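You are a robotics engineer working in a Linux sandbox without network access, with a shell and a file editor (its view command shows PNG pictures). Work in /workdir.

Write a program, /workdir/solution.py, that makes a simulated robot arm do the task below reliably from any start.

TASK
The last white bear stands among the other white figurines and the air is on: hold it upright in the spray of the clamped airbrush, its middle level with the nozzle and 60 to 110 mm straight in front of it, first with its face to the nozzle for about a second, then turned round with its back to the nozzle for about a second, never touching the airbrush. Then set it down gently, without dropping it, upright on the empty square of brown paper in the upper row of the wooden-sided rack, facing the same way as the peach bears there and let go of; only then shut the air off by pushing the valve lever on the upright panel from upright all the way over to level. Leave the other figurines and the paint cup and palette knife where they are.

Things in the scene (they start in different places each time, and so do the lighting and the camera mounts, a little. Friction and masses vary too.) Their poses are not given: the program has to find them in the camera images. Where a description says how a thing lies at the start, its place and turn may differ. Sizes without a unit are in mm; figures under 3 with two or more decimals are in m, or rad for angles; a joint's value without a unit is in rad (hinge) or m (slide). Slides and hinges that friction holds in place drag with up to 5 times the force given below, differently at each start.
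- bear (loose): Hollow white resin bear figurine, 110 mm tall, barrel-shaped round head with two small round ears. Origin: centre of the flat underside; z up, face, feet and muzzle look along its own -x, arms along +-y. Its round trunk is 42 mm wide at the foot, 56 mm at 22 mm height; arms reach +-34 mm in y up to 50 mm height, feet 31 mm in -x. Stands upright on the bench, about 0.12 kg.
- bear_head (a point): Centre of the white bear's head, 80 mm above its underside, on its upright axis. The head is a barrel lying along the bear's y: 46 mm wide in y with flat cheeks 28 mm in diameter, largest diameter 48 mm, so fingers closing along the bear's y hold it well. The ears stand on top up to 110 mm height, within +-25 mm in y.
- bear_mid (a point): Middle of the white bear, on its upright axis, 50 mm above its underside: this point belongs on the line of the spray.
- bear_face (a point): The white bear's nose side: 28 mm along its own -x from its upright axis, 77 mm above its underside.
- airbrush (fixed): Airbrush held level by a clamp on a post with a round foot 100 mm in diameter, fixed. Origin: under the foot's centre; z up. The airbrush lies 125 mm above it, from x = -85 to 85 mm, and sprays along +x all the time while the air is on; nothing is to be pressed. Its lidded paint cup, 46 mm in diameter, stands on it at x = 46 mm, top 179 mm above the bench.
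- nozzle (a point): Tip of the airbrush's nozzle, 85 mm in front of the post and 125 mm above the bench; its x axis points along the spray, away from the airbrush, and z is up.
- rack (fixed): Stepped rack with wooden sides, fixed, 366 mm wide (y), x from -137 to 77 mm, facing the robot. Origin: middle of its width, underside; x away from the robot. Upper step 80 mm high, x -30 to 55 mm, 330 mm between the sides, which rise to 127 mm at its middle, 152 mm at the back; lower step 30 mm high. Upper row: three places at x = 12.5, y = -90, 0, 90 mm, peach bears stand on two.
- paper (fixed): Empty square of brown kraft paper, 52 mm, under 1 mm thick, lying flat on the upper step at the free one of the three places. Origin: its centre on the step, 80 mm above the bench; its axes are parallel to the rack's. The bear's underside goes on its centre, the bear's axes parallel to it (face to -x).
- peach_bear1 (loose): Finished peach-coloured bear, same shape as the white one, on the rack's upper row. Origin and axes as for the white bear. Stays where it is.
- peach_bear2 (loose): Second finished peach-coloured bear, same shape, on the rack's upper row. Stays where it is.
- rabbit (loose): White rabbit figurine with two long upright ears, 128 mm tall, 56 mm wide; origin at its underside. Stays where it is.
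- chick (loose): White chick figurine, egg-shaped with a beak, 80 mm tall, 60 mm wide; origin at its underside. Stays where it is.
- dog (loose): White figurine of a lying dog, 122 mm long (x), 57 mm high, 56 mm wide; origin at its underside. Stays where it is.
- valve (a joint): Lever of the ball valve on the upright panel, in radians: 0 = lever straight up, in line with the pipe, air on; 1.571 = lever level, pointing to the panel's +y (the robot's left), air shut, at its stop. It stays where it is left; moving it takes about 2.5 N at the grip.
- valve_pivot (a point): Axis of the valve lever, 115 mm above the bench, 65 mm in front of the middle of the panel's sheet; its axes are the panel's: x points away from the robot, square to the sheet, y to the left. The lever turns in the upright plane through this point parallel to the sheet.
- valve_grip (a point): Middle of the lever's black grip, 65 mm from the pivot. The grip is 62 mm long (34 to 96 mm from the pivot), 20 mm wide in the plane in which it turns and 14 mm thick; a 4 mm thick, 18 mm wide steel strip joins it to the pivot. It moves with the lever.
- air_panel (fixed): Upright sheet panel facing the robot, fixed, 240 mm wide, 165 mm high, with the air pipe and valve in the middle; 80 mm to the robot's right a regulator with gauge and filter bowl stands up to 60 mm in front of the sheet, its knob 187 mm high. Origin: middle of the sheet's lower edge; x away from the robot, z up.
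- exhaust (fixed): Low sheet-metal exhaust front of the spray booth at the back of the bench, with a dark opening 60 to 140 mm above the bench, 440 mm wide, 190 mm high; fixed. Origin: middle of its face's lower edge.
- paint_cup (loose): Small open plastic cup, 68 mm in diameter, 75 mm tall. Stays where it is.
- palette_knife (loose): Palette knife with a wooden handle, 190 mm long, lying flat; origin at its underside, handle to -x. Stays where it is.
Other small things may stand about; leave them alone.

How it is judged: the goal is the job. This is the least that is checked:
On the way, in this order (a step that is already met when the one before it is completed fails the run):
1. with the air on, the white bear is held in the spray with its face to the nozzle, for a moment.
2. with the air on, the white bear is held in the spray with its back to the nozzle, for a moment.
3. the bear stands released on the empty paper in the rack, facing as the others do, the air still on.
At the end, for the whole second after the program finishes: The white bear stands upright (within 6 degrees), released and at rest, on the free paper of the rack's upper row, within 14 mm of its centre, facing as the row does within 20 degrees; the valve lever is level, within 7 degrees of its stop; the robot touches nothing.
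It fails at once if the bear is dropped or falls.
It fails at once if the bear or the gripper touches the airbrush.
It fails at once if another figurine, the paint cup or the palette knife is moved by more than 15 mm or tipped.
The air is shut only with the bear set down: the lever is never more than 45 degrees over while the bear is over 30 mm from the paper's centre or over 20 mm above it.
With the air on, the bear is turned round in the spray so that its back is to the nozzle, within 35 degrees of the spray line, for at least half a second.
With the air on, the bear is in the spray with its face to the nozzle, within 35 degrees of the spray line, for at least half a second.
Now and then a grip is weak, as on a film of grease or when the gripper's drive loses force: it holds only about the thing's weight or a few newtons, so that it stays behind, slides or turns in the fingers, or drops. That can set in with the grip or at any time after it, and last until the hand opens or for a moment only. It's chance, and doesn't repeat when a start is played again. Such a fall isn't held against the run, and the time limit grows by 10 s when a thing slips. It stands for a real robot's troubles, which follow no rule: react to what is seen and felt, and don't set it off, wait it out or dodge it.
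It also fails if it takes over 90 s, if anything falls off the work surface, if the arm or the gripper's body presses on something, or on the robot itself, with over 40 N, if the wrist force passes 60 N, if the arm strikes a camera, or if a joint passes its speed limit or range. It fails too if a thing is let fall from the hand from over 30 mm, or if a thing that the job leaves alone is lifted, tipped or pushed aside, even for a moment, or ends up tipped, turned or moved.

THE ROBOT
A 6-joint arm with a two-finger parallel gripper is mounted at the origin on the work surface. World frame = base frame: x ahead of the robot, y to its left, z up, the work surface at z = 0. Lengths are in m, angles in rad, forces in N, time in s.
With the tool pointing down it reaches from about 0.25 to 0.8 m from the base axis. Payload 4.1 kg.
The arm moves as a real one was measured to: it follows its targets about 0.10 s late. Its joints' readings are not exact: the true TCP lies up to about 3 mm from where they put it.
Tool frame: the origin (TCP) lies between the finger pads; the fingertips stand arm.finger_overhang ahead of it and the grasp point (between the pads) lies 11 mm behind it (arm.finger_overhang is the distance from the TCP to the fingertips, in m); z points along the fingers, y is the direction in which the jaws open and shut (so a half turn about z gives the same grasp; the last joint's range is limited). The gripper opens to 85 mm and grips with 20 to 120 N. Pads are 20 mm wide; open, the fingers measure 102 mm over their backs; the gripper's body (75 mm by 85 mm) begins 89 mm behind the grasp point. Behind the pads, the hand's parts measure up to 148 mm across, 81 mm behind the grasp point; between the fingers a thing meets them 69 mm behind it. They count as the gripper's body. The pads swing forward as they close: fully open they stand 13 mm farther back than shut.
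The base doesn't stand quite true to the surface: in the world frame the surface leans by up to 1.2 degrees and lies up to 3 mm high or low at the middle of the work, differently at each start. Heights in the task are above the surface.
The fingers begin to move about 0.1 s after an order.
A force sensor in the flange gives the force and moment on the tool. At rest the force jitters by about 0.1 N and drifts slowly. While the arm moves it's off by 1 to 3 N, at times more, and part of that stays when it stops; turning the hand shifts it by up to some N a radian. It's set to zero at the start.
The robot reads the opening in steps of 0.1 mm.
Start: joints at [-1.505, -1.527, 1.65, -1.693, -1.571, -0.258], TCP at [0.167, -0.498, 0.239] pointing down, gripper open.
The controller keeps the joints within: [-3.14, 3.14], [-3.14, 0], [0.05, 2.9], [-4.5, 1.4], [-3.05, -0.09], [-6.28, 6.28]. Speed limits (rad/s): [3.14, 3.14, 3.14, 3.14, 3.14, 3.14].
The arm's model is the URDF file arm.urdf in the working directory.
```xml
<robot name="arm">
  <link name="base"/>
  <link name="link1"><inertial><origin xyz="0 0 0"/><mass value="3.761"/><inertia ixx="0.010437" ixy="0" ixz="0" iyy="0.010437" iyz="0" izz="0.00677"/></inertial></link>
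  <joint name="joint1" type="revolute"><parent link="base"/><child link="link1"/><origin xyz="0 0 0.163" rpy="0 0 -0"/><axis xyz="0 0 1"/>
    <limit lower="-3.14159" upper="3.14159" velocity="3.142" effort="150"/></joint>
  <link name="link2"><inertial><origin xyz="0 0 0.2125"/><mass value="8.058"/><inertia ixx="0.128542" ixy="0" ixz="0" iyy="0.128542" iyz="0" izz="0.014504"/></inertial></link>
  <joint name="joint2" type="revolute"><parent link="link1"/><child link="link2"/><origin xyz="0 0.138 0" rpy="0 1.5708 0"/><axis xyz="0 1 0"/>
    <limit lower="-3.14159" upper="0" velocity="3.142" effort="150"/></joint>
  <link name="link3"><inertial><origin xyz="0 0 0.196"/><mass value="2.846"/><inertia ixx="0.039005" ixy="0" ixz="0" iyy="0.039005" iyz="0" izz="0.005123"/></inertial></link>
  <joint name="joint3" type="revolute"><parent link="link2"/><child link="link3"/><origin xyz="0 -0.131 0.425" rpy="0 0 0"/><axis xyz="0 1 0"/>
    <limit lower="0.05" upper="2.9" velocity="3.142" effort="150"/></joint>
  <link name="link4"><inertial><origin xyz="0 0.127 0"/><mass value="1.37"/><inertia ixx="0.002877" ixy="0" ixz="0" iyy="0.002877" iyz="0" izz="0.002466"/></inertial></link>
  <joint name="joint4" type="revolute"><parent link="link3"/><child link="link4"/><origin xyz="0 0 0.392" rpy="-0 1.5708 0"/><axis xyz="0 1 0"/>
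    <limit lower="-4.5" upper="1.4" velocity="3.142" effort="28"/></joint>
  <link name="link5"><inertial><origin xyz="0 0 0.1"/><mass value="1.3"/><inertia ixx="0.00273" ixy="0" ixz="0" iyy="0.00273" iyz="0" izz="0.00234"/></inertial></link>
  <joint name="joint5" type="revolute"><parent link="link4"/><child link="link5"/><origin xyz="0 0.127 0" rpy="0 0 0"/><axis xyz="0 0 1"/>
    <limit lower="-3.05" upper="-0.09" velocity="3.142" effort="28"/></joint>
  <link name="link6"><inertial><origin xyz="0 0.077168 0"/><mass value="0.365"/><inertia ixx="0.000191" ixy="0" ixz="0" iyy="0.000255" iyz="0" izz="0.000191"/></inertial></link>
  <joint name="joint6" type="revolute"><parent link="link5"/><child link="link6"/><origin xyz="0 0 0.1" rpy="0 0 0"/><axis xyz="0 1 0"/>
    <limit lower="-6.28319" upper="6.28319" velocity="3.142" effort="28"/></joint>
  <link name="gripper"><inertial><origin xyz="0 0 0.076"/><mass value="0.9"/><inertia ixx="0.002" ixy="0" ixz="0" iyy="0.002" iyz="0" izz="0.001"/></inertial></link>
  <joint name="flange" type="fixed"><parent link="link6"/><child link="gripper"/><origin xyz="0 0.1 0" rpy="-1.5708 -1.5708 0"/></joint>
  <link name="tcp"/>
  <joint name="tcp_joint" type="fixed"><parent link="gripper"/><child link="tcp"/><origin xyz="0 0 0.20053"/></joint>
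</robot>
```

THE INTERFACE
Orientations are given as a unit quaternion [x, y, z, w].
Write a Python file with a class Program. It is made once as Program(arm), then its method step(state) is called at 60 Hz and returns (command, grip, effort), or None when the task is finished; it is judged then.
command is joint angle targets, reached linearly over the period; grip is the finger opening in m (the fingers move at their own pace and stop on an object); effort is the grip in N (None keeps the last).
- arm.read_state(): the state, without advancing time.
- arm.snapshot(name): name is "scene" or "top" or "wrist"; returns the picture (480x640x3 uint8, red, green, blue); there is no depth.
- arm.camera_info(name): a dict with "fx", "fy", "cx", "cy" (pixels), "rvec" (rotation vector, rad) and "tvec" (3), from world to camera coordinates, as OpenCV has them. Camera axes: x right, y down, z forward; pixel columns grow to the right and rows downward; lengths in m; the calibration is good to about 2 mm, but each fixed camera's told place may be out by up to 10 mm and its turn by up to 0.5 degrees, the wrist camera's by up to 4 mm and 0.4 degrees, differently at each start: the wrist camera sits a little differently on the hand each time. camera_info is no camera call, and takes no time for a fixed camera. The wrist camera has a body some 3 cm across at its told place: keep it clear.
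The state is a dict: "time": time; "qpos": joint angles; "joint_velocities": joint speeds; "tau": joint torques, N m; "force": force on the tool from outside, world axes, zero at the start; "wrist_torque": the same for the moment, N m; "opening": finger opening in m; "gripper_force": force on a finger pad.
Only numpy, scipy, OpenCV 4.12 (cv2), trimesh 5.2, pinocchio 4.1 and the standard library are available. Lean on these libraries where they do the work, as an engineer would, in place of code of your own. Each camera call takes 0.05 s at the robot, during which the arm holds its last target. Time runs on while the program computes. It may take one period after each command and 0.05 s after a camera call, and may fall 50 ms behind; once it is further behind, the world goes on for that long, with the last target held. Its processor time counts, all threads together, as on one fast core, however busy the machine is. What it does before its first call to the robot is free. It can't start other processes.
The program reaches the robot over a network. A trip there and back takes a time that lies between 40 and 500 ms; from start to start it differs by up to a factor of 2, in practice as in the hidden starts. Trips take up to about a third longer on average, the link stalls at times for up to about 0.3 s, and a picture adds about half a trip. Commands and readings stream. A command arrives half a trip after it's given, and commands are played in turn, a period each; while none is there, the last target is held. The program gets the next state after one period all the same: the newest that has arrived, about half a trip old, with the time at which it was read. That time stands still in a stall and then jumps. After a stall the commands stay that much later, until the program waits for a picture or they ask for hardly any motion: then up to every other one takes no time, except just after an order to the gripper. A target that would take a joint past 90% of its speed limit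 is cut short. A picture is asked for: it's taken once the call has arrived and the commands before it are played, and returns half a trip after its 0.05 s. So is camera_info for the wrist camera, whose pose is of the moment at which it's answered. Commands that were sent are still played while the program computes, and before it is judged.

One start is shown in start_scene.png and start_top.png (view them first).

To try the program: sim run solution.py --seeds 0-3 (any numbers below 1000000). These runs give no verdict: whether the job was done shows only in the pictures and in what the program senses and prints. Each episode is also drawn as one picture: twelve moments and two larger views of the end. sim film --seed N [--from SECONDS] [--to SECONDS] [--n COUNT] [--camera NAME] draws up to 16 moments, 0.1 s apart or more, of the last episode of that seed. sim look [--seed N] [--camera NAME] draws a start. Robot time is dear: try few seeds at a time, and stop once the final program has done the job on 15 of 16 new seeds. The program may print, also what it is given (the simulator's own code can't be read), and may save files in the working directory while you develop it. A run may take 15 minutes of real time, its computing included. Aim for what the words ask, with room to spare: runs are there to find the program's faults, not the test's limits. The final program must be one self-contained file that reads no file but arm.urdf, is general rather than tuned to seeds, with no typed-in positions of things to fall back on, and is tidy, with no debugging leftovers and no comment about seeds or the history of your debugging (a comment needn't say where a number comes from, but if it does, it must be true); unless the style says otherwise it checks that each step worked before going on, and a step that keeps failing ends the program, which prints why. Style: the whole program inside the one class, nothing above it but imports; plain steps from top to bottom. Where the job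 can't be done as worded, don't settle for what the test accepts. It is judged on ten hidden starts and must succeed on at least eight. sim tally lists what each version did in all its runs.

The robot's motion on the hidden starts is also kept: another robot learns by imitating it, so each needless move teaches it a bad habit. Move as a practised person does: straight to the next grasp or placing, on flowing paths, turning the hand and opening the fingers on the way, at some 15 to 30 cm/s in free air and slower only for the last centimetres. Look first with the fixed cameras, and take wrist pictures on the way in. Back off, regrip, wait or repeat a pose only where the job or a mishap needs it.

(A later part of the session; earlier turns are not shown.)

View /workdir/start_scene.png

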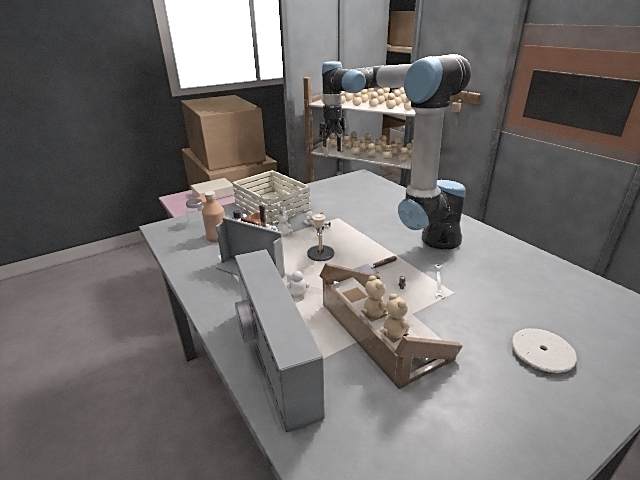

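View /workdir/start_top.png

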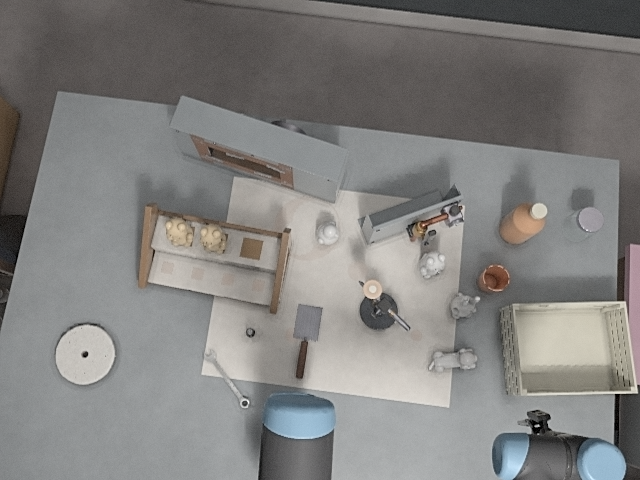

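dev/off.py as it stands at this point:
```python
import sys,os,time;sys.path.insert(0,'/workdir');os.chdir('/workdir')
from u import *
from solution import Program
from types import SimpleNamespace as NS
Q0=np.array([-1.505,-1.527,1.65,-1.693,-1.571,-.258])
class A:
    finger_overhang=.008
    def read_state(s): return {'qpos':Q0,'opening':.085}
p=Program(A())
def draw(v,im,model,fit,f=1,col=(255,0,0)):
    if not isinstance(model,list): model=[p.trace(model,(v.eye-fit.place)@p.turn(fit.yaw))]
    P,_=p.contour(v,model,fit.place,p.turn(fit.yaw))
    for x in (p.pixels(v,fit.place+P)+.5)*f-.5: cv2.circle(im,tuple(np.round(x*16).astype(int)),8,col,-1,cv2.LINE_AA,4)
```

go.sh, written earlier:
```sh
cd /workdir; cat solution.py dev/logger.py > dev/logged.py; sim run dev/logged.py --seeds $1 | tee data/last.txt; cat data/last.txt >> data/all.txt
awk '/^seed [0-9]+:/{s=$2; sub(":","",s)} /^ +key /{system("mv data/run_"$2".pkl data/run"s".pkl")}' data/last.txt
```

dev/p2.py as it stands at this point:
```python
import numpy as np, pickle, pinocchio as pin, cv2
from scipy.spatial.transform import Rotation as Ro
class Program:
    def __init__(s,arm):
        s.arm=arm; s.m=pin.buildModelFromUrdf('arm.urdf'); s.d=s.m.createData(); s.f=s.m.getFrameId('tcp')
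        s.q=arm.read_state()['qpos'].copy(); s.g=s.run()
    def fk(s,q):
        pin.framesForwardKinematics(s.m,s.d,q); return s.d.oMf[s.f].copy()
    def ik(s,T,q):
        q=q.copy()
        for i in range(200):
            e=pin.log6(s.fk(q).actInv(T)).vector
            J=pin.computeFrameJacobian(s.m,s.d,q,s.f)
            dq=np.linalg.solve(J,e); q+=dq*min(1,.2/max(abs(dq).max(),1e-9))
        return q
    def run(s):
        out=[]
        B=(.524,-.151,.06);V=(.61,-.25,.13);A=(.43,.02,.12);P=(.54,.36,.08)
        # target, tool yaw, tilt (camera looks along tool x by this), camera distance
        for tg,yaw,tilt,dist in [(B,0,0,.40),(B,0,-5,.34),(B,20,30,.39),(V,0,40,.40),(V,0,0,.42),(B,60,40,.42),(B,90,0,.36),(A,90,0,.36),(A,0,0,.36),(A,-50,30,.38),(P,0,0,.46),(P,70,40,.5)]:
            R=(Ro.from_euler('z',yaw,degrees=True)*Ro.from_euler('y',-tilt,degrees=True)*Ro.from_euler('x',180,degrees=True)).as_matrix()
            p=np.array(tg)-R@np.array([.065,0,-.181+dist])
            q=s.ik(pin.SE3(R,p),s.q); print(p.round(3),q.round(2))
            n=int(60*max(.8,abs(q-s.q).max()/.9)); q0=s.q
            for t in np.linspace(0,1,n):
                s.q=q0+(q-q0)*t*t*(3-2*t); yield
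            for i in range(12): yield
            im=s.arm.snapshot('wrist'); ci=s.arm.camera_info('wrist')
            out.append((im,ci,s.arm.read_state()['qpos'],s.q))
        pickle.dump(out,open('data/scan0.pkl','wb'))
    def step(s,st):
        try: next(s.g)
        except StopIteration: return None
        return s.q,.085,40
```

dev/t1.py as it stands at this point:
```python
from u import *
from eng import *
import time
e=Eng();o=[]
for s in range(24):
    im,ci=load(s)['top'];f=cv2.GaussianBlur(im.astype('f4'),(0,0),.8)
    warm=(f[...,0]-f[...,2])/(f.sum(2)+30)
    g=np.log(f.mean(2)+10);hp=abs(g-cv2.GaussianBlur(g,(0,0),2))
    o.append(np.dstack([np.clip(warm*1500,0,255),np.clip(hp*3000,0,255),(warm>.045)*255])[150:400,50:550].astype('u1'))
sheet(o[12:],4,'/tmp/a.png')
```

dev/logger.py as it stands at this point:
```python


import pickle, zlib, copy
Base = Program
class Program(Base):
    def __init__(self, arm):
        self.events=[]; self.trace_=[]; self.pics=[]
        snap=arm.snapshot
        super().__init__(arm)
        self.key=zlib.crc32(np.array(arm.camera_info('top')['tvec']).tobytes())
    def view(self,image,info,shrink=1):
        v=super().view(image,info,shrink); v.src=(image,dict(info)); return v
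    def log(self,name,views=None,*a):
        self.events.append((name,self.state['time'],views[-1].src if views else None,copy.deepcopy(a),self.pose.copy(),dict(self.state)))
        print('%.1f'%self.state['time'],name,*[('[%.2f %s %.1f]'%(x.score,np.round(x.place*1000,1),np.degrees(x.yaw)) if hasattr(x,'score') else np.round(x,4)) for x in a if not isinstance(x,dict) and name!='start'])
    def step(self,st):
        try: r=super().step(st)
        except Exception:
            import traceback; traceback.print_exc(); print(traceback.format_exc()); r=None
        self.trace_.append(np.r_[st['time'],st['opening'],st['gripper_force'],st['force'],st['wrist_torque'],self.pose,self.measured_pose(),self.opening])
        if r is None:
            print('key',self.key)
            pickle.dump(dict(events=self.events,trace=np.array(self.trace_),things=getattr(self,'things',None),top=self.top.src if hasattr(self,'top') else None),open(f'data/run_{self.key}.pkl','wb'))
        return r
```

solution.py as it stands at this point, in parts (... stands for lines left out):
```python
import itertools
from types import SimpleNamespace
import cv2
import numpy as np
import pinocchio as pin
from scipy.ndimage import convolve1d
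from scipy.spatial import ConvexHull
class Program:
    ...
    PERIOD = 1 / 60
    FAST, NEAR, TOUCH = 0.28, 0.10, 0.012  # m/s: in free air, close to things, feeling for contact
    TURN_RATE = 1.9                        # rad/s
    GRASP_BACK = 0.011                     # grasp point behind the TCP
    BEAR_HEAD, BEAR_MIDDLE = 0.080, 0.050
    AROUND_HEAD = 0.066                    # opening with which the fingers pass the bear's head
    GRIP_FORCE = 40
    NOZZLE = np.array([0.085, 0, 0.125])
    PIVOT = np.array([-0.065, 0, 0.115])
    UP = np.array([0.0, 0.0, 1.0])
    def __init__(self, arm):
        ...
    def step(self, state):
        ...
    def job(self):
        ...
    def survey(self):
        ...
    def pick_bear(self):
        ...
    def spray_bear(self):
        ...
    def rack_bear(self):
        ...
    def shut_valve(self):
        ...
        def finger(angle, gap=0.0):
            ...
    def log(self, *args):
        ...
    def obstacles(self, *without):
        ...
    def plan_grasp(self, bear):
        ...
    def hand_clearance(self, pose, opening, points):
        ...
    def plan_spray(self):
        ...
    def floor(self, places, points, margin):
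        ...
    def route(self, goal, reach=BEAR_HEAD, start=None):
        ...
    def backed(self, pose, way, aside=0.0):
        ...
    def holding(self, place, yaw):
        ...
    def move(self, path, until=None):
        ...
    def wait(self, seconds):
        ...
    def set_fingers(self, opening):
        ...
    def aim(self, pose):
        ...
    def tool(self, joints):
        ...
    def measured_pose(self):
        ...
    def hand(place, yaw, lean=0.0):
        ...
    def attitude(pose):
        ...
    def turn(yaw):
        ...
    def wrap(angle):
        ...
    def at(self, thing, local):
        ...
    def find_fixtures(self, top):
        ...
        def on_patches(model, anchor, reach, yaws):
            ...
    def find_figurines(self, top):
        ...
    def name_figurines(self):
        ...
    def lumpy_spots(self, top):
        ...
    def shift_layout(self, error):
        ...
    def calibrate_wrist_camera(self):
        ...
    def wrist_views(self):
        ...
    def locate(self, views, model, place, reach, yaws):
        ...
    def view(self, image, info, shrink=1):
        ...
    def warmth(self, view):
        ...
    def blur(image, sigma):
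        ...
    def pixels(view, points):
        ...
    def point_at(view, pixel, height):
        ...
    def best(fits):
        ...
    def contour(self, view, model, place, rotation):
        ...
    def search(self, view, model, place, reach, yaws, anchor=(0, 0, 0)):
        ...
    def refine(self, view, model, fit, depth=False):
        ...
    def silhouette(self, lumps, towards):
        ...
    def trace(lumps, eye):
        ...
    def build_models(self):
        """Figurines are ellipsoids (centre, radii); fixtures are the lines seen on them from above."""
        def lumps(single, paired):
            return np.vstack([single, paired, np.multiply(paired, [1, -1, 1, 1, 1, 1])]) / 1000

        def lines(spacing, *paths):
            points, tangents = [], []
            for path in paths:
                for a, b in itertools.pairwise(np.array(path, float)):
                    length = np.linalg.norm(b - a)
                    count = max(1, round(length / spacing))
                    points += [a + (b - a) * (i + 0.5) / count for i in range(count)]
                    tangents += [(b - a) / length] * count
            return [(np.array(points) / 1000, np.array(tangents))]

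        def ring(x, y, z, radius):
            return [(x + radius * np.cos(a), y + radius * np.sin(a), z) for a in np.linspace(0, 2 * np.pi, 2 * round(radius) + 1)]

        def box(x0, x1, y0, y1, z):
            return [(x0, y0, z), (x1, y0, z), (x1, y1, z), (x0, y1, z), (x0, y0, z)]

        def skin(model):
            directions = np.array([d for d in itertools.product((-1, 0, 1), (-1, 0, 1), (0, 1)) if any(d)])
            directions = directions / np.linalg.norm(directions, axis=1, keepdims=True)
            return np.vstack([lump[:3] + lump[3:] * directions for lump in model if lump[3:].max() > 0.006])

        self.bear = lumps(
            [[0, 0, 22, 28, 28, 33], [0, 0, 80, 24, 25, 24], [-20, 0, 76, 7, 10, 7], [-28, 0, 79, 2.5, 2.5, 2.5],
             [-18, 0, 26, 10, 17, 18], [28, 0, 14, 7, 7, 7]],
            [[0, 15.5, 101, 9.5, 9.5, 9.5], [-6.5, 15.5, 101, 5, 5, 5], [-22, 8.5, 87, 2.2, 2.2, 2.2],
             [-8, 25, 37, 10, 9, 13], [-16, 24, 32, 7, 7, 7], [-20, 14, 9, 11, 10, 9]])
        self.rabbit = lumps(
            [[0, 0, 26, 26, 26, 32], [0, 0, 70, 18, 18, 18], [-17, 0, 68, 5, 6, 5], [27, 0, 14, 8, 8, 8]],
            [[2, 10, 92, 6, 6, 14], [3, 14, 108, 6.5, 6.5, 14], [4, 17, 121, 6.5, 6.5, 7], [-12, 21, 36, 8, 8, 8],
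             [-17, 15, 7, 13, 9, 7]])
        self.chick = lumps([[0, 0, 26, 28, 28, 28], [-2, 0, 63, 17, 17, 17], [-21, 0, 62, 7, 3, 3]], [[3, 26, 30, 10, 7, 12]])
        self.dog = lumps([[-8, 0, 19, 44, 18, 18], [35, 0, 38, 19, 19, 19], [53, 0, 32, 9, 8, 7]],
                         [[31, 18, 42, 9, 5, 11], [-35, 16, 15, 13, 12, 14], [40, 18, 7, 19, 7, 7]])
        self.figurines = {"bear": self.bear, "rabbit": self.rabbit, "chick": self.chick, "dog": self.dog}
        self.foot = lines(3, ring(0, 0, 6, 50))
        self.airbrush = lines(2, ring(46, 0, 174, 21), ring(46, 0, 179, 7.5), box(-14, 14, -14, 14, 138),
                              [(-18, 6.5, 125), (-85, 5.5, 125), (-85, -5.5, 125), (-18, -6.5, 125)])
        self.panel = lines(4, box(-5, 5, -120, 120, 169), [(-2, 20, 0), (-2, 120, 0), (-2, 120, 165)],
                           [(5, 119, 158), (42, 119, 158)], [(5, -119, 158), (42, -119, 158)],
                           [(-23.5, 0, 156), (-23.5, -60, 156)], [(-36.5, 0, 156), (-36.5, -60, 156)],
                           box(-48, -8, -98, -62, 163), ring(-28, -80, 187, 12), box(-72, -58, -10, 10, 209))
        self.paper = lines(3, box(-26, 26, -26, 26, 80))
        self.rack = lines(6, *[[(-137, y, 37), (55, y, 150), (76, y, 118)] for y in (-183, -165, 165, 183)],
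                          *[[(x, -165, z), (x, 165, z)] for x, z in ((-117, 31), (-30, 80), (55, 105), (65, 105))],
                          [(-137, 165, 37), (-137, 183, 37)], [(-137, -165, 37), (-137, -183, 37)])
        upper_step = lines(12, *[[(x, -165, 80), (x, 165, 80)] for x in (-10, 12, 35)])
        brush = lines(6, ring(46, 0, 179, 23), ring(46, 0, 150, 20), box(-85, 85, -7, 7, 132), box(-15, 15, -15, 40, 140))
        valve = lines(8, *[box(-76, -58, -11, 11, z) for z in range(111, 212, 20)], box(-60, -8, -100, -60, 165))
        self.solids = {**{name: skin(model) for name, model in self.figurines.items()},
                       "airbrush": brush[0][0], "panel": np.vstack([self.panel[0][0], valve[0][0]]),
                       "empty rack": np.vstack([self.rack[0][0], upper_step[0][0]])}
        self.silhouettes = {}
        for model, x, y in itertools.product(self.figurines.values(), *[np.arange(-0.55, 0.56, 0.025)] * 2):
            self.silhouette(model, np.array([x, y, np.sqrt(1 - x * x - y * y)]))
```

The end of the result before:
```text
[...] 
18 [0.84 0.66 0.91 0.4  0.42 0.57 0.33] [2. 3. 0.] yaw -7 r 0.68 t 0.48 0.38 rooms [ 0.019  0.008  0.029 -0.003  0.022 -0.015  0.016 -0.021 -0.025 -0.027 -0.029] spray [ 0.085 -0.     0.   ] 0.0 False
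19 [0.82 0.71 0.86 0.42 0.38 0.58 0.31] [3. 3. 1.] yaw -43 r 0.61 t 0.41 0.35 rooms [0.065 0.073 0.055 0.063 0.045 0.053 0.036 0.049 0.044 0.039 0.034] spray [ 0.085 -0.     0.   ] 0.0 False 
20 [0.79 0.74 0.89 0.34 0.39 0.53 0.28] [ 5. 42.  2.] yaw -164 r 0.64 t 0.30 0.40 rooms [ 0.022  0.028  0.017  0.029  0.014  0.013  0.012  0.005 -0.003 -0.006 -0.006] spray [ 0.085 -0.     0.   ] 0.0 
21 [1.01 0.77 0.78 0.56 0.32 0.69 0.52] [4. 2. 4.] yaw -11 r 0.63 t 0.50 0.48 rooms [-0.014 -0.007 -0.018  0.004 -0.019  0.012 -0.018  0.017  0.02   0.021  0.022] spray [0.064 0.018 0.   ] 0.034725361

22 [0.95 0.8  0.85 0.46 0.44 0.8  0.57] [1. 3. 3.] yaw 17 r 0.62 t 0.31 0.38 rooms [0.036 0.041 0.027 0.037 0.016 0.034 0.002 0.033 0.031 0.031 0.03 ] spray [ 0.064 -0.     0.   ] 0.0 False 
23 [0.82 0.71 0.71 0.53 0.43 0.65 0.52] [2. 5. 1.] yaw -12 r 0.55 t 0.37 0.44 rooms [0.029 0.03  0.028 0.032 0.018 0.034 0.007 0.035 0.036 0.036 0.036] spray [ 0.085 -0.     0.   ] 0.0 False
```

```bash
cd /workdir; bash dev/go.sh 0
```

```text
seed 0: ran (6.69 s, 0.59 s of it while the program computed)
  peaks (forces smoothed over 0.04 s; joint_speed as a share of its limit): {'wrist_N': 8.06, 'joint_speed': 0.2}
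  printed:
    Traceback (most recent call last):
    numpy._core._exceptions._UFuncOutputCastingError: Cannot cast ufunc 'multiply' output from dtype('float64') to dtype('bool') with casting rule 'same_kind'
    
    During handling of the above exception, another exception occurred:
    
    Traceback (most recent call last):
      File "/workdir/dev/logged.py", line 589, in step
        try: r=super().step(st)
               ~~~~~~~~~~~~^^^^
      File "/workdir/dev/logged.py", line 47, in step
        next(self.steps)
        ~~~~^^^^^^^^^^^^
      File "/workdir/dev/logged.py", line 61, in job
        yield from self.spray_bear()
      File "/workdir/dev/logged.py", line 93, in spray_bear
        place = self.plan_spray()
      File "/workdir/dev/logged.py", line 190, in plan_spray
        self.log("spray", None, flat[best], rise[best], snug[best])
        ~~~~~~~~^^^^^^^^^^^^^^^^^^^^^^^^^^^^^^^^^^^^^^^^^^^^^^^^^^^
      File "/workdir/dev/logged.py", line 587, in log
        print('%.1f'%self.state['time'],name,*[('[%.2f %s %.1f]'%(x.score,np.round(x.place*1000,1),np.degrees(x.yaw)) if hasattr(x,'score') else np.round(x,4)) for x in a if not isinstance(x,dict) and name!='start'])
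                                                                                                                                                 ~~~~~~~~^^^^^
    numpy._core._exceptions._UFuncOutputCastingError: Cannot cast ufunc 'multiply' output from dtype('float64') to dtype('bool') with casting rule 'same_kind'
    0.0 start
    0.0 rooms [0.037 0.037 0.033 0.037 0.023 0.037 0.013 0.037 0.037 0.037 0.037]
    3.1 bear [0.52 [ 531.3 -155.     0. ] 340.5] [0.55 [ 528.8 -153.2    7.6] 347.8]
    3.1 rooms [0.041 0.04  0.034 0.04  0.023 0.039 0.011 0.039 0.039 0.039 0.039]
    3.1 layout
    5.4 grasp [ 0.5288 -0.1532  0.0876 -0.213   0.    ] 0.044
    Traceback (most recent call last):
    numpy._core._exceptions._UFuncOutputCastingError: Cannot cast ufunc 'multiply' output from dtype('float64') to dtype('bool') with casting rule 'same_kind'
    
    During handling of the above exception, another exception occurred:
    
    Traceback (most recent call last):
      File "/workdir/dev/logged.py", line 589, in step
        try: r=super().step(st)
               ~~~~~~~~~~~~^^^^
      File "/workdir/dev/logged.py", line 47, in step
        next(self.steps)
        ~~~~^^^^^^^^^^^^
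      File "/workdir/dev/logged.py", line 61, in job
        yield from self.spray_bear()
      File "/workdir/dev/logged.py", line 93, in spray_bear
        place = self.plan_spray()
      File "/workdir/dev/logged.py", line 190, in plan_spray
        self.log("spray", None, flat[best], rise[best], snug[best])
        ~~~~~~~~^^^^^^^^^^^^^^^^^^^^^^^^^^^^^^^^^^^^^^^^^^^^^^^^^^^
      File "/workdir/dev/logged.py", line 587, in log
        print('%.1f'%self.state['time'],name,*[('[%.2f %s %.1f]'%(x.score,np.round(x.place*1000,1),np.degrees(x.yaw)) if hasattr(x,'score') else np.round(x,4)) for x in a if not isinstance(x,dict) and name!='start'])
                                                                                                                                                 ~~~~~~~~^^^^^
    numpy._core._exceptions._UFuncOutputCastingError: Cannot cast ufunc 'multiply' output from dtype('float64') to dtype('bool') with casting rule 'same_kind'
    
    key 3167631438
seed 0 drawn, picture: /workdir/pics/film_27_0.png
1 run
```

```bash
cd /workdir; sed -i 's/np.round(x,4))/np.round(np.asarray(x,float),4))/; s/traceback.print_exc(); //' dev/logger.py; cd dev; cat > tune.py <<'E'
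from off import *
S=pickle.load(open('data/scan0.pkl','rb'))
V={i:p.view(S[i][0],S[i][1]) for i in (0,1,2,3,4,5,6,10,11)}
Rt={i:fk(S[i][2])[:3,:3] for i in V};E0={i:V[i].eye.copy() for i in V}
M=(np.vstack([p.bear[:12]])*1000).copy()
def full(M): return np.vstack([M,M[6:]*[1,-1,1,1,1,1]])/1000
def sc(i,M,pl,yaw,he,b=0):
    v=V[i];v.eye=E0[i]+Rt[i]@he;R=p.turn(yaw)
    P,w=p.contour(v,[p.trace(M,(v.eye-pl)@R)],pl,R)
    return cv2.remap(v.b if b else v.edges,p.pixels(v,(pl+P)[None]).astype('f4'),None,cv2.INTER_LINEAR).ravel()@w.ravel()*(len(P)/200)**.5
for v in V.values(): v.b=p.blur(v.edges,1.2)
fits={}
for i in (0,1,2,3,4,5,6):
    f=p.locate([p.view(S[i][0],S[i][1],3),V[i]],p.bear,np.array([.528,-.156,0]),.02,np.radians(np.arange(0,360,10)));print(i,f);fits[i]=f
# rays through the head
from scipy.optimize import least_squares
def r(x):
    o=[]
    for i,f in fits.items():
        d=f.place+[0,0,.08]-E0[i];d/=np.linalg.norm(d);e=x[:3]+[0,0,.08]-(E0[i]+Rt[i]@x[3:]);o.append(np.cross(d,e))
    return np.r_[np.concatenate(o),x[3:]*.05]
x=least_squares(r,[.53,-.155,0,0,0,0]).x;print(x,r(x))
he=x[3:];poses={i:np.r_[x[:3],-.27] for i in fits}
for i in (10,11):
    V[i].eye=E0[i]+Rt[i]@he;s3=p.view(S[i][0],S[i][1],3);s3.eye=V[i].eye
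    f=p.refine(V[i],p.bear,p.search(s3,p.bear,np.array([.533,.328,.078]),.02,[0]));poses[i]=np.r_[f.place,f.yaw];print(f)
tot=lambda M,b:sum(sc(i,full(M),poses[i][:3],poses[i][3],he,b) for i in poses)
for it in range(6):
    b=it<2;h=[1.5,1,1,.6,.5,.3][it]
    for i in poses:
        for k in range(3):
          for j,st in((0,h/2000),(1,h/2000),(3,h/40)):
            c=[poses[i]+np.eye(4)[j]*st*a for a in(0,-1,1)];poses[i]=max(c,key=lambda q:sc(i,full(M),q[:3],q[3],he,b))
    cur=tot(M,b)
    for a in range(12):
        for j in range(6):
            if (a<6 and j==1) or (a<2 and j==0) or (a==1 and j==2):continue
            for sg in(1,-1):
                N=M.copy();N[a,j]+=sg*h
                if N[a,3:].min()<1.8:continue
                t=tot(N,b)
                if t>cur+.003:M,cur=N,t;break
    print(it,cur)
print(M.round(1).tolist());print(np.array(list(poses.values())))
o=[]
for i in poses:
    im=cv2.resize(S[i][0],None,fx=3,fy=3,interpolation=cv2.INTER_CUBIC);im=np.clip((im-60.)*2,0,255).astype('u1');f=NS(place=poses[i][:3],yaw=poses[i][3]);draw(V[i],im,full(M),f,3)
    o.append(cv2.getRectSubPix(im,(380,440),tuple(p.pixels(V[i],f.place+[0,0,.06])*3)))
sheet(o,5,'/tmp/a.png')
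E
time OMP_NUM_THREADS=1 python3 tune.py
```

View /tmp/a.png

```text
0 namespace(score=np.float32(0.46744835), place=array([ 0.5245, -0.1532, -0.0039]), yaw=np.float64(5.86347010547561))
1 namespace(score=np.float32(0.50205475), place=array([ 0.5278, -0.1543,  0.0081]), yaw=np.float64(6.119348612711743))
2 namespace(score=np.float32(0.55768776), place=array([ 0.5262, -0.1567, -0.0007]), yaw=np.float64(6.0222860400175))
3 namespace(score=np.float32(0.5110341), place=array([ 0.5215, -0.1586,  0.0043]), yaw=np.float64(6.002842833446883))
4 namespace(score=np.float32(0.32424286), place=array([ 0.5338, -0.1651, -0.0102]), yaw=np.float64(5.881800523815922))
5 namespace(score=np.float32(0.5534767), place=array([ 0.5276, -0.1583, -0.0037]), yaw=np.float64(6.018856545264602))
6 namespace(score=np.float32(0.3734991), place=array([ 0.5261, -0.1567, -0.0006]), yaw=np.float64(5.919925321019524))
[ 0.5272 -0.1558 -0.0081 -0.0002  0.0001 -0.014 ] [-0.0027 -0.003  -0.     -0.0015 -0.0009  0.0001 -0.0005  0.0029  0.0003 -0.003  -0.0034 -0.0023  0.0069  0.0043 -0.0003 -0.0006  0.0018  0.0011
  0.0014 -0.0013  0.     -0.      0.     -0.0007]
namespace(score=np.float32(0.44261205), place=array([0.527 , 0.3253, 0.078 ]), yaw=np.float64(-0.016752484591157295))
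namespace(score=np.float32(0.26349887), place=array([0.538 , 0.3079, 0.078 ]), yaw=np.float64(-0.03448305737499951))
0 2.9501953
1 3.3298197
2 4.1953135
3 4.3198423
4 4.385234
5 4.433811
[[0.0, 0.0, 22.3, 28.0, 30.5, 34.0], [0.0, 0.0, 80.0, 24.0, 26.5, 22.5], [-18.5, 0.0, 75.5, 6.0, 10.0, 8.0], [-30.2, 0.0, 79.0, 2.5, 2.5, 3.1], [-18.0, 0.0, 23.5, 10.0, 18.6, 19.0], [26.0, 0.0, 13.5, 4.5, 8.5, 8.5], [1.5, 16.5, 101.9, 9.5, 8.0, 10.0], [-5.5, 15.5, 103.6, 5.3, 5.0, 9.1], [-22.0, 8.8, 85.5, 2.2, 2.7, 2.2], [-8.5, 26.0, 39.5, 11.5, 9.0, 13.0], [-15.7, 24.9, 33.5, 7.0, 8.5, 9.6], [-19.7, 15.5, 9.2, 11.0, 9.5, 11.5]]
[[ 0.5265 -0.1531 -0.0081 -0.26  ]
 [ 0.5252 -0.154  -0.0081 -0.2325]
 [ 0.5298 -0.1533 -0.0081 -0.2725]
 [ 0.5258 -0.1509 -0.0081 -0.0825]
 [ 0.5223 -0.1551 -0.0081 -0.27  ]
 [ 0.5283 -0.1569 -0.0081 -0.27  ]
 [ 0.528  -0.1606 -0.0081 -0.1625]
 [ 0.5278  0.3249  0.078   0.0482]
 [ 0.5365  0.3074  0.078  -0.0845]]

real	0m38.493s
user	0m18.447s
sys	0m16.458s
```

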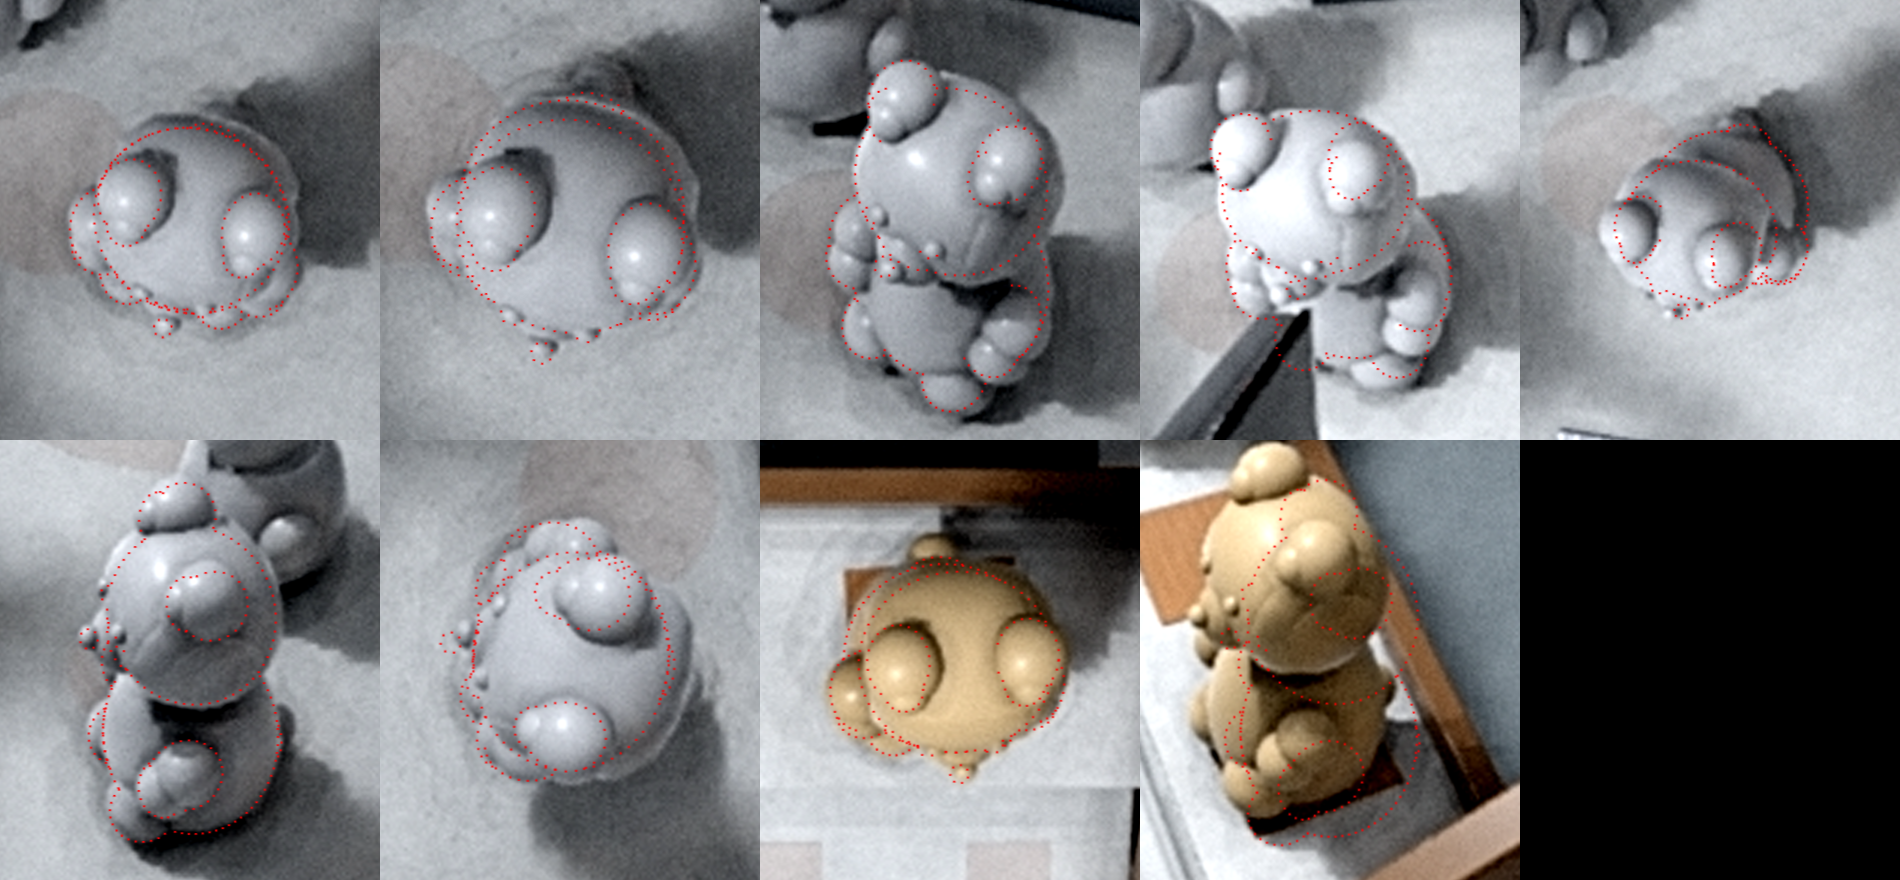

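```bash
cd /workdir/dev; cat > tune2.py <<'E'
from off import *
from scipy.optimize import least_squares
S=pickle.load(open('data/scan0.pkl','rb'))
obs={0:(0,0,dict(earL=(184,190),earR=(322,237),inL=(178,228),inR=(311,276),eyeL=(191,309),eyeR=(265,329),noseC=(220,344))),
1:(1,0,dict(earL=(653,208),earR=(818,254),inL=(648,255),inR=(804,303),eyeL=(660,333),eyeR=(747,355),noseC=(699,371))),
2:(2,0,dict(earL=(1160,96),earR=(1279,168),inL=(1141,123),inR=(1257,200),eyeL=(1128,235),eyeR=(1189,272),noseC=(1141,293),pawR=(1257,394),pawL=(1093,288),footR=(1212,430),footL=(1112,358),armR=(1277,358))),
3:(3,0,dict(earL=(1590,142),earR=(1712,175),inL=(1577,174),inR=(1701,207),eyeL=(1596,266),eyeR=(1663,283),noseC=(1627,309),pawR=(1771,357),footR=(1745,398))),
5:(0,1,dict(earL=(249,570),earR=(281,672),inL=(219,578),inR=(251,680),eyeL=(163,660),eyeR=(179,712),noseC=(148,714),pawR=(229,893),armR=(258,868),footR=(195,905),tailC=(355,815))),
6:(1,1,dict(earL=(775,683),earR=(731,843),inL=(733,680),inR=(690,832),eyeL=(649,692),eyeR=(628,777),noseC=(614,722)))}
names=dict(ear=(0,15.5,101),**{'in':(-6.5,15.5,101)},eye=(-22,8.5,87),nose=(-28,0,79),paw=(-16,24,32),foot=(-20,14,9),arm=(-8,25,37),tail=(28,0,14))
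N0=np.array(list(names.values()),float);ix={n:i for i,n in enumerate(names)}
V={i:p.view(S[i][0],S[i][1]) for i in obs}
def un(x): return x[:24].reshape(8,3),x[24],x[25:].reshape(6,3)
def r(x):
    N,yaw,off=un(x);o=[]
    for k,(i,(a,b,d)) in enumerate(obs.items()):
        c=proj(S[i][1],(.524,-.151,.06))
        for n,uv in d.items():
            P=N[ix[n[:-1]]]*[1,dict(L=1,R=-1,C=0)[n[-1]],1]/1000
            o.append(p.pixels(V[i],off[k]/1000+p.turn(yaw)@P)-(c+(np.array(uv)-[476*a,476*b]+.5)/3.4-70))
    return np.r_[np.concatenate(o),(N-N0).ravel()*.05,(off-off.mean(0)).ravel()*.2,off[:,2].mean()*.3,(N[0,0])*3,(N[0,2]-100.5)*3]
x=least_squares(r,np.r_[N0.ravel(),-.27,[527,-156,0]*6]).x;N,yaw,off=un(x);print(dict(zip(names,N.round(1).tolist())),yaw,off,np.std(r(x)))
M=np.array([[0,0,22,28,28,33],[0,0,80,24,26,24],[N[3,0]+8,0,N[3,2]-3,7,10,7],[N[3,0],0,N[3,2],2.5,2.5,2.5],[-18,0,26,10,17,18],[N[7,0],0,N[7,2],7,7,7],
 [*N[0],9,9,9],[*N[1],5,5,5],[*N[2],2.2,2.2,2.2],[*N[6],9,9,9],[*N[4],7,7,7],[*N[5],10,10,9],[0,22,42,10,10,10]])
def full(M): return np.vstack([M,M[6:]*[1,-1,1,1,1,1]])/1000
def sc(i,M,pl,b=0):
    v=V[i];R=p.turn(yaw)
    P,w=p.contour(v,[p.trace(M,(v.eye-pl)@R)],pl,R)
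    return cv2.remap(v.b if b else v.edges,p.pixels(v,(pl+P)[None]).astype('f4'),None,cv2.INTER_LINEAR).ravel()@w.ravel()*(len(P)/200)**.5
for v in V.values(): v.b=p.blur(v.edges,1.2)
tot=lambda M,b:sum(sc(i,full(M),off[k]/1000,b) for k,i in enumerate(obs))
for it in range(8):
    b=it<3;h=[2,1,1,1,.6,.5,.3,.3][it]
    cur=tot(M,b)
    for a in range(len(M)):
        for j in range(6):
            if (a<6 and j==1) or (a in(3,6,7,8) and (it<4)):continue
            for sg in(1,-1):
                Q=M.copy();Q[a,j]+=sg*h
                if Q[a,3:].min()<1.8:continue
                t=tot(Q,b)
                if t>cur+.006:M,cur=Q,t;break
    print(it,cur)
print(M.round(1).tolist());o=[]
for k,i in enumerate(obs):
    im=cv2.resize(S[i][0],None,fx=4,fy=4,interpolation=cv2.INTER_CUBIC);im=np.clip((im-60.)*2,0,255).astype('u1');f=NS(place=off[k]/1000,yaw=yaw);draw(V[i],im,full(M),f,4)
    o.append(cv2.getRectSubPix(im,(500,560),tuple(p.pixels(V[i],f.place+[0,0,.06])*4)))
sheet(o,3,'/tmp/a.png')
E
time OMP_NUM_THREADS=1 python3 tune2.py
```

View /tmp/a.png

```text
{'ear': [0.0, 15.5, 100.5], 'in': [-8.1, 15.2, 99.9], 'eye': [-23.5, 8.5, 84.2], 'nose': [-29.8, -0.0, 76.2], 'paw': [-17.5, 25.1, 31.8], 'foot': [-24.8, 16.4, 13.8], 'arm': [-8.5, 23.9, 36.7], 'tail': [25.6, -0.0, 17.2]} -0.2740977041396577 [[ 528.7308 -155.1487    1.4031]
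 [ 528.1425 -155.8052   -1.5172]
 [ 527.8523 -156.8706   -0.2873]
 [ 526.69   -155.9033   -1.8529]
 [ 528.5141 -157.9312   -3.0964]
 [ 531.9177 -161.0647   -0.1791]] 0.4772922998294323
0 2.5429592
1 2.7211144
2 2.728348
3 3.531938
4 3.944913
5 3.951609
6 3.9823956
7 3.9823956
[[1.0, 0.0, 22.6, 28.0, 31.0, 34.0], [-0.6, 0.0, 76.5, 25.6, 27.0, 23.0], [-21.8, 0.0, 71.8, 7.0, 10.0, 7.0], [-30.4, 0.0, 76.8, 2.5, 2.5, 2.5], [-17.0, 0.0, 27.0, 10.0, 17.0, 18.0], [26.6, 0.0, 17.2, 7.0, 7.0, 8.0], [-0.6, 15.5, 99.9, 9.0, 9.6, 9.0], [-7.5, 14.9, 99.9, 4.7, 5.0, 5.0], [-23.5, 8.5, 84.2, 2.2, 2.8, 2.8], [-10.5, 25.9, 36.7, 12.0, 9.0, 11.0], [-16.5, 24.5, 31.8, 7.0, 9.0, 8.0], [-21.8, 15.4, 12.8, 9.7, 10.0, 9.0], [-1.0, 20.0, 42.0, 10.0, 10.0, 10.0]]

real	0m31.496s
user	0m14.698s
sys	0m14.380s
```

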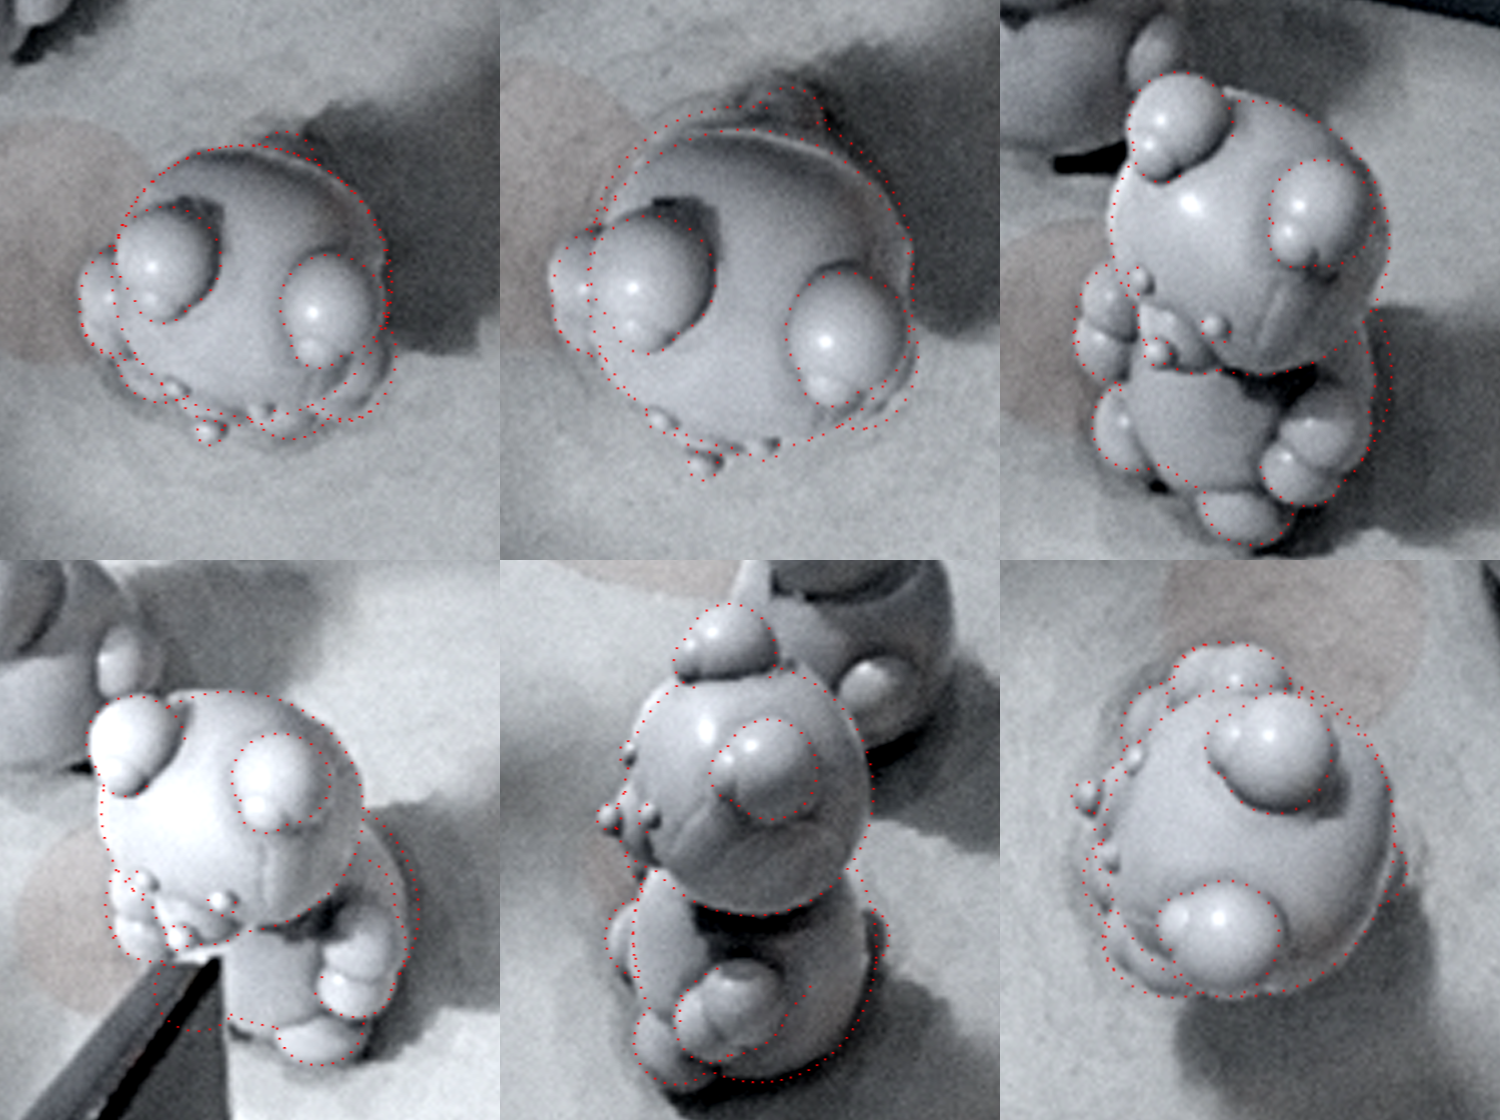

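```bash
cd /workdir; python3 - <<'E'
s=open('solution.py').read()
a=s.index('        self.bear = lumps(');b=s.index('        self.rabbit = lumps(')
s=s[:a]+'''        self.bear = lumps(
            [[0, 0, 23, 28, 28, 34], [-0.5, 0, 78, 25, 26, 23.5], [-22, 0, 73, 7, 10, 7], [-30, 0, 77, 2.5, 2.5, 2.5],
             [-17, 0, 27, 10, 17, 18], [26.5, 0, 18, 7, 7, 7]],
            [[-0.3, 15.5, 101, 9.2, 9.2, 9.2], [-7.7, 15.2, 100.5, 4.8, 4.8, 4.8], [-23.5, 8.5, 85, 2.3, 2.3, 2.3],
             [-9, 25, 38, 11, 9, 11], [-17, 24.5, 32, 7.5, 8, 8], [-22, 15.5, 12, 10, 10, 10]])
'''+s[b:]
open('solution.py','w').write(s)
E
cat > dev/show.py <<'E'
from off import *
import sys
def run(s): return pickle.load(open(f'data/run{s}.pkl','rb'))
if __name__=='__main__':
  o=[]
  for s in sys.argv[1:]:
    D=run(s);T=D['things']
    for name,t,src,a,pose,st in D['events']:
        if src is None or name=='start':continue
        v=p.view(*src);im=src[0].copy()
        for n,M in dict(p.figurines,rack=p.rack,panel=p.panel,airbrush=p.airbrush+p.foot).items():
            if n in T and (n!='bear' or name in('bear','grasp')) and np.linalg.norm((T[n].place-v.eye)[:2])<.4:draw(v,im,M,T[n])
        for x in a:
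            if hasattr(x,'score') and name=='panel':draw(v,im,p.panel,a[-1],col=(0,255,0))
        cv2.putText(im,f'{s} {name} {t:.1f}',(5,20),0,.7,(255,255,0),2);o.append(im)
  sheet(o,3,'/tmp/a.png')
E
bash dev/go.sh 0; cd dev; python3 show.py 0
```

View /tmp/a.png

```text
seed 0: stopped at 25.43 s: the force at the wrist passed 60 N (25.43 s, 0.72 s of it while the program computed)
  peaks (forces smoothed over 0.04 s; joint_speed as a share of its limit): {'wrist_N': 60.7, 'joint_speed': 0.6}
  printed:
    0.0 start
    0.0 rooms [0.038 0.038 0.032 0.038 0.021 0.039 0.012 0.038 0.038 0.038 0.038]
    3.1 bear [0.55 [ 531.  -156.3    0. ] 340.5] [0.46 [ 527.4 -151.3   -9.3] 345.7]
    3.1 rooms [0.035 0.035 0.032 0.034 0.021 0.034 0.007 0.034 0.034 0.035 0.035]
    3.1 layout
    5.5 grasp [ 0.5274 -0.1513  0.0707 -0.2504  0.    ] 0.0446
    5.5 spray [ 0.085 -0.     0.   ] 0.0 0.0
    8.6 face [0.5152 0.1707 0.075 ]
    11.7 back [0.5152 0.1707 0.075 ]
    13.9 rack [0.91 [520.3 423.   -0. ] -1.4] [0.63 [517.6 427.   -3.7] -0.2]
    16.1 touch 1.0 [-0.     -0.      0.0012  0.      0.0002]
    18.0 placed
    21.2 panel [1.03 [ 654.2 -240.1   -0. ] 4.5] [0.87 [ 655.9 -244.2    2.1] 5.6]
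    25.2 stop 1.0 10.5052 [ 0.0006  0.0006 -0.0022  0.0008 -0.0021]
seed 0 drawn, picture: /workdir/pics/film_28_0.png
1 run
```

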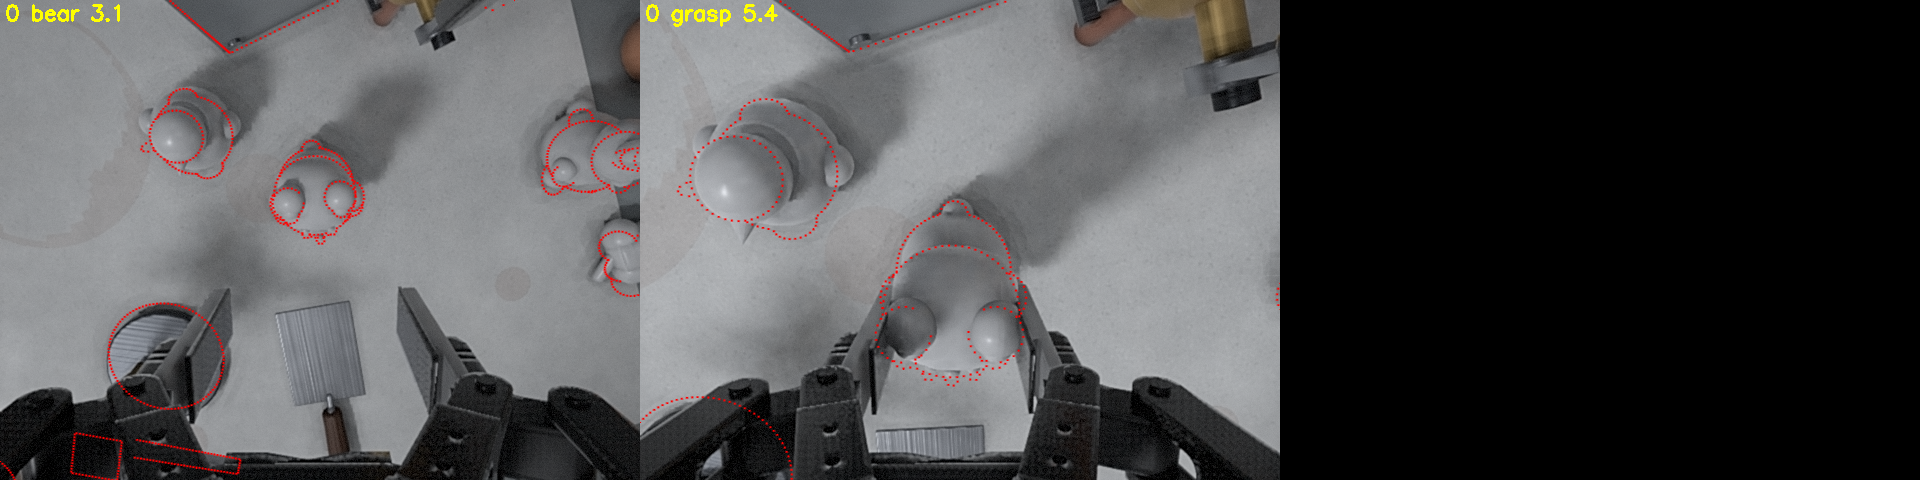

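View /workdir/pics/film_28_0.png

```bash
cd /workdir; sim film --seed 0 --from 21 --to 25.4 --n 9 --camera wrist
```

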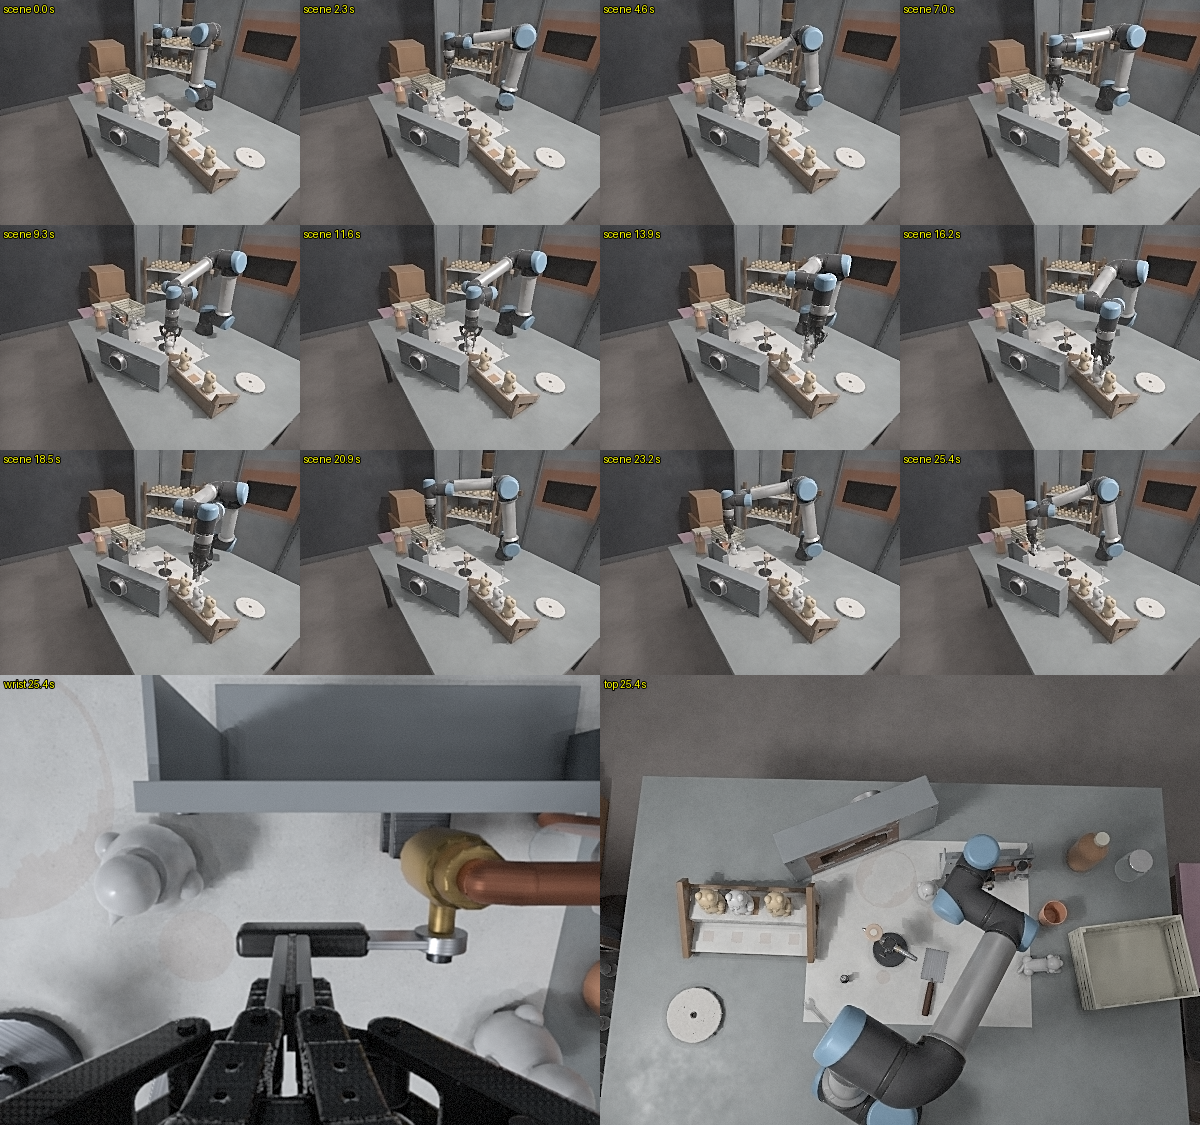

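```text
picture: /workdir/pics/part_0_0.png
```

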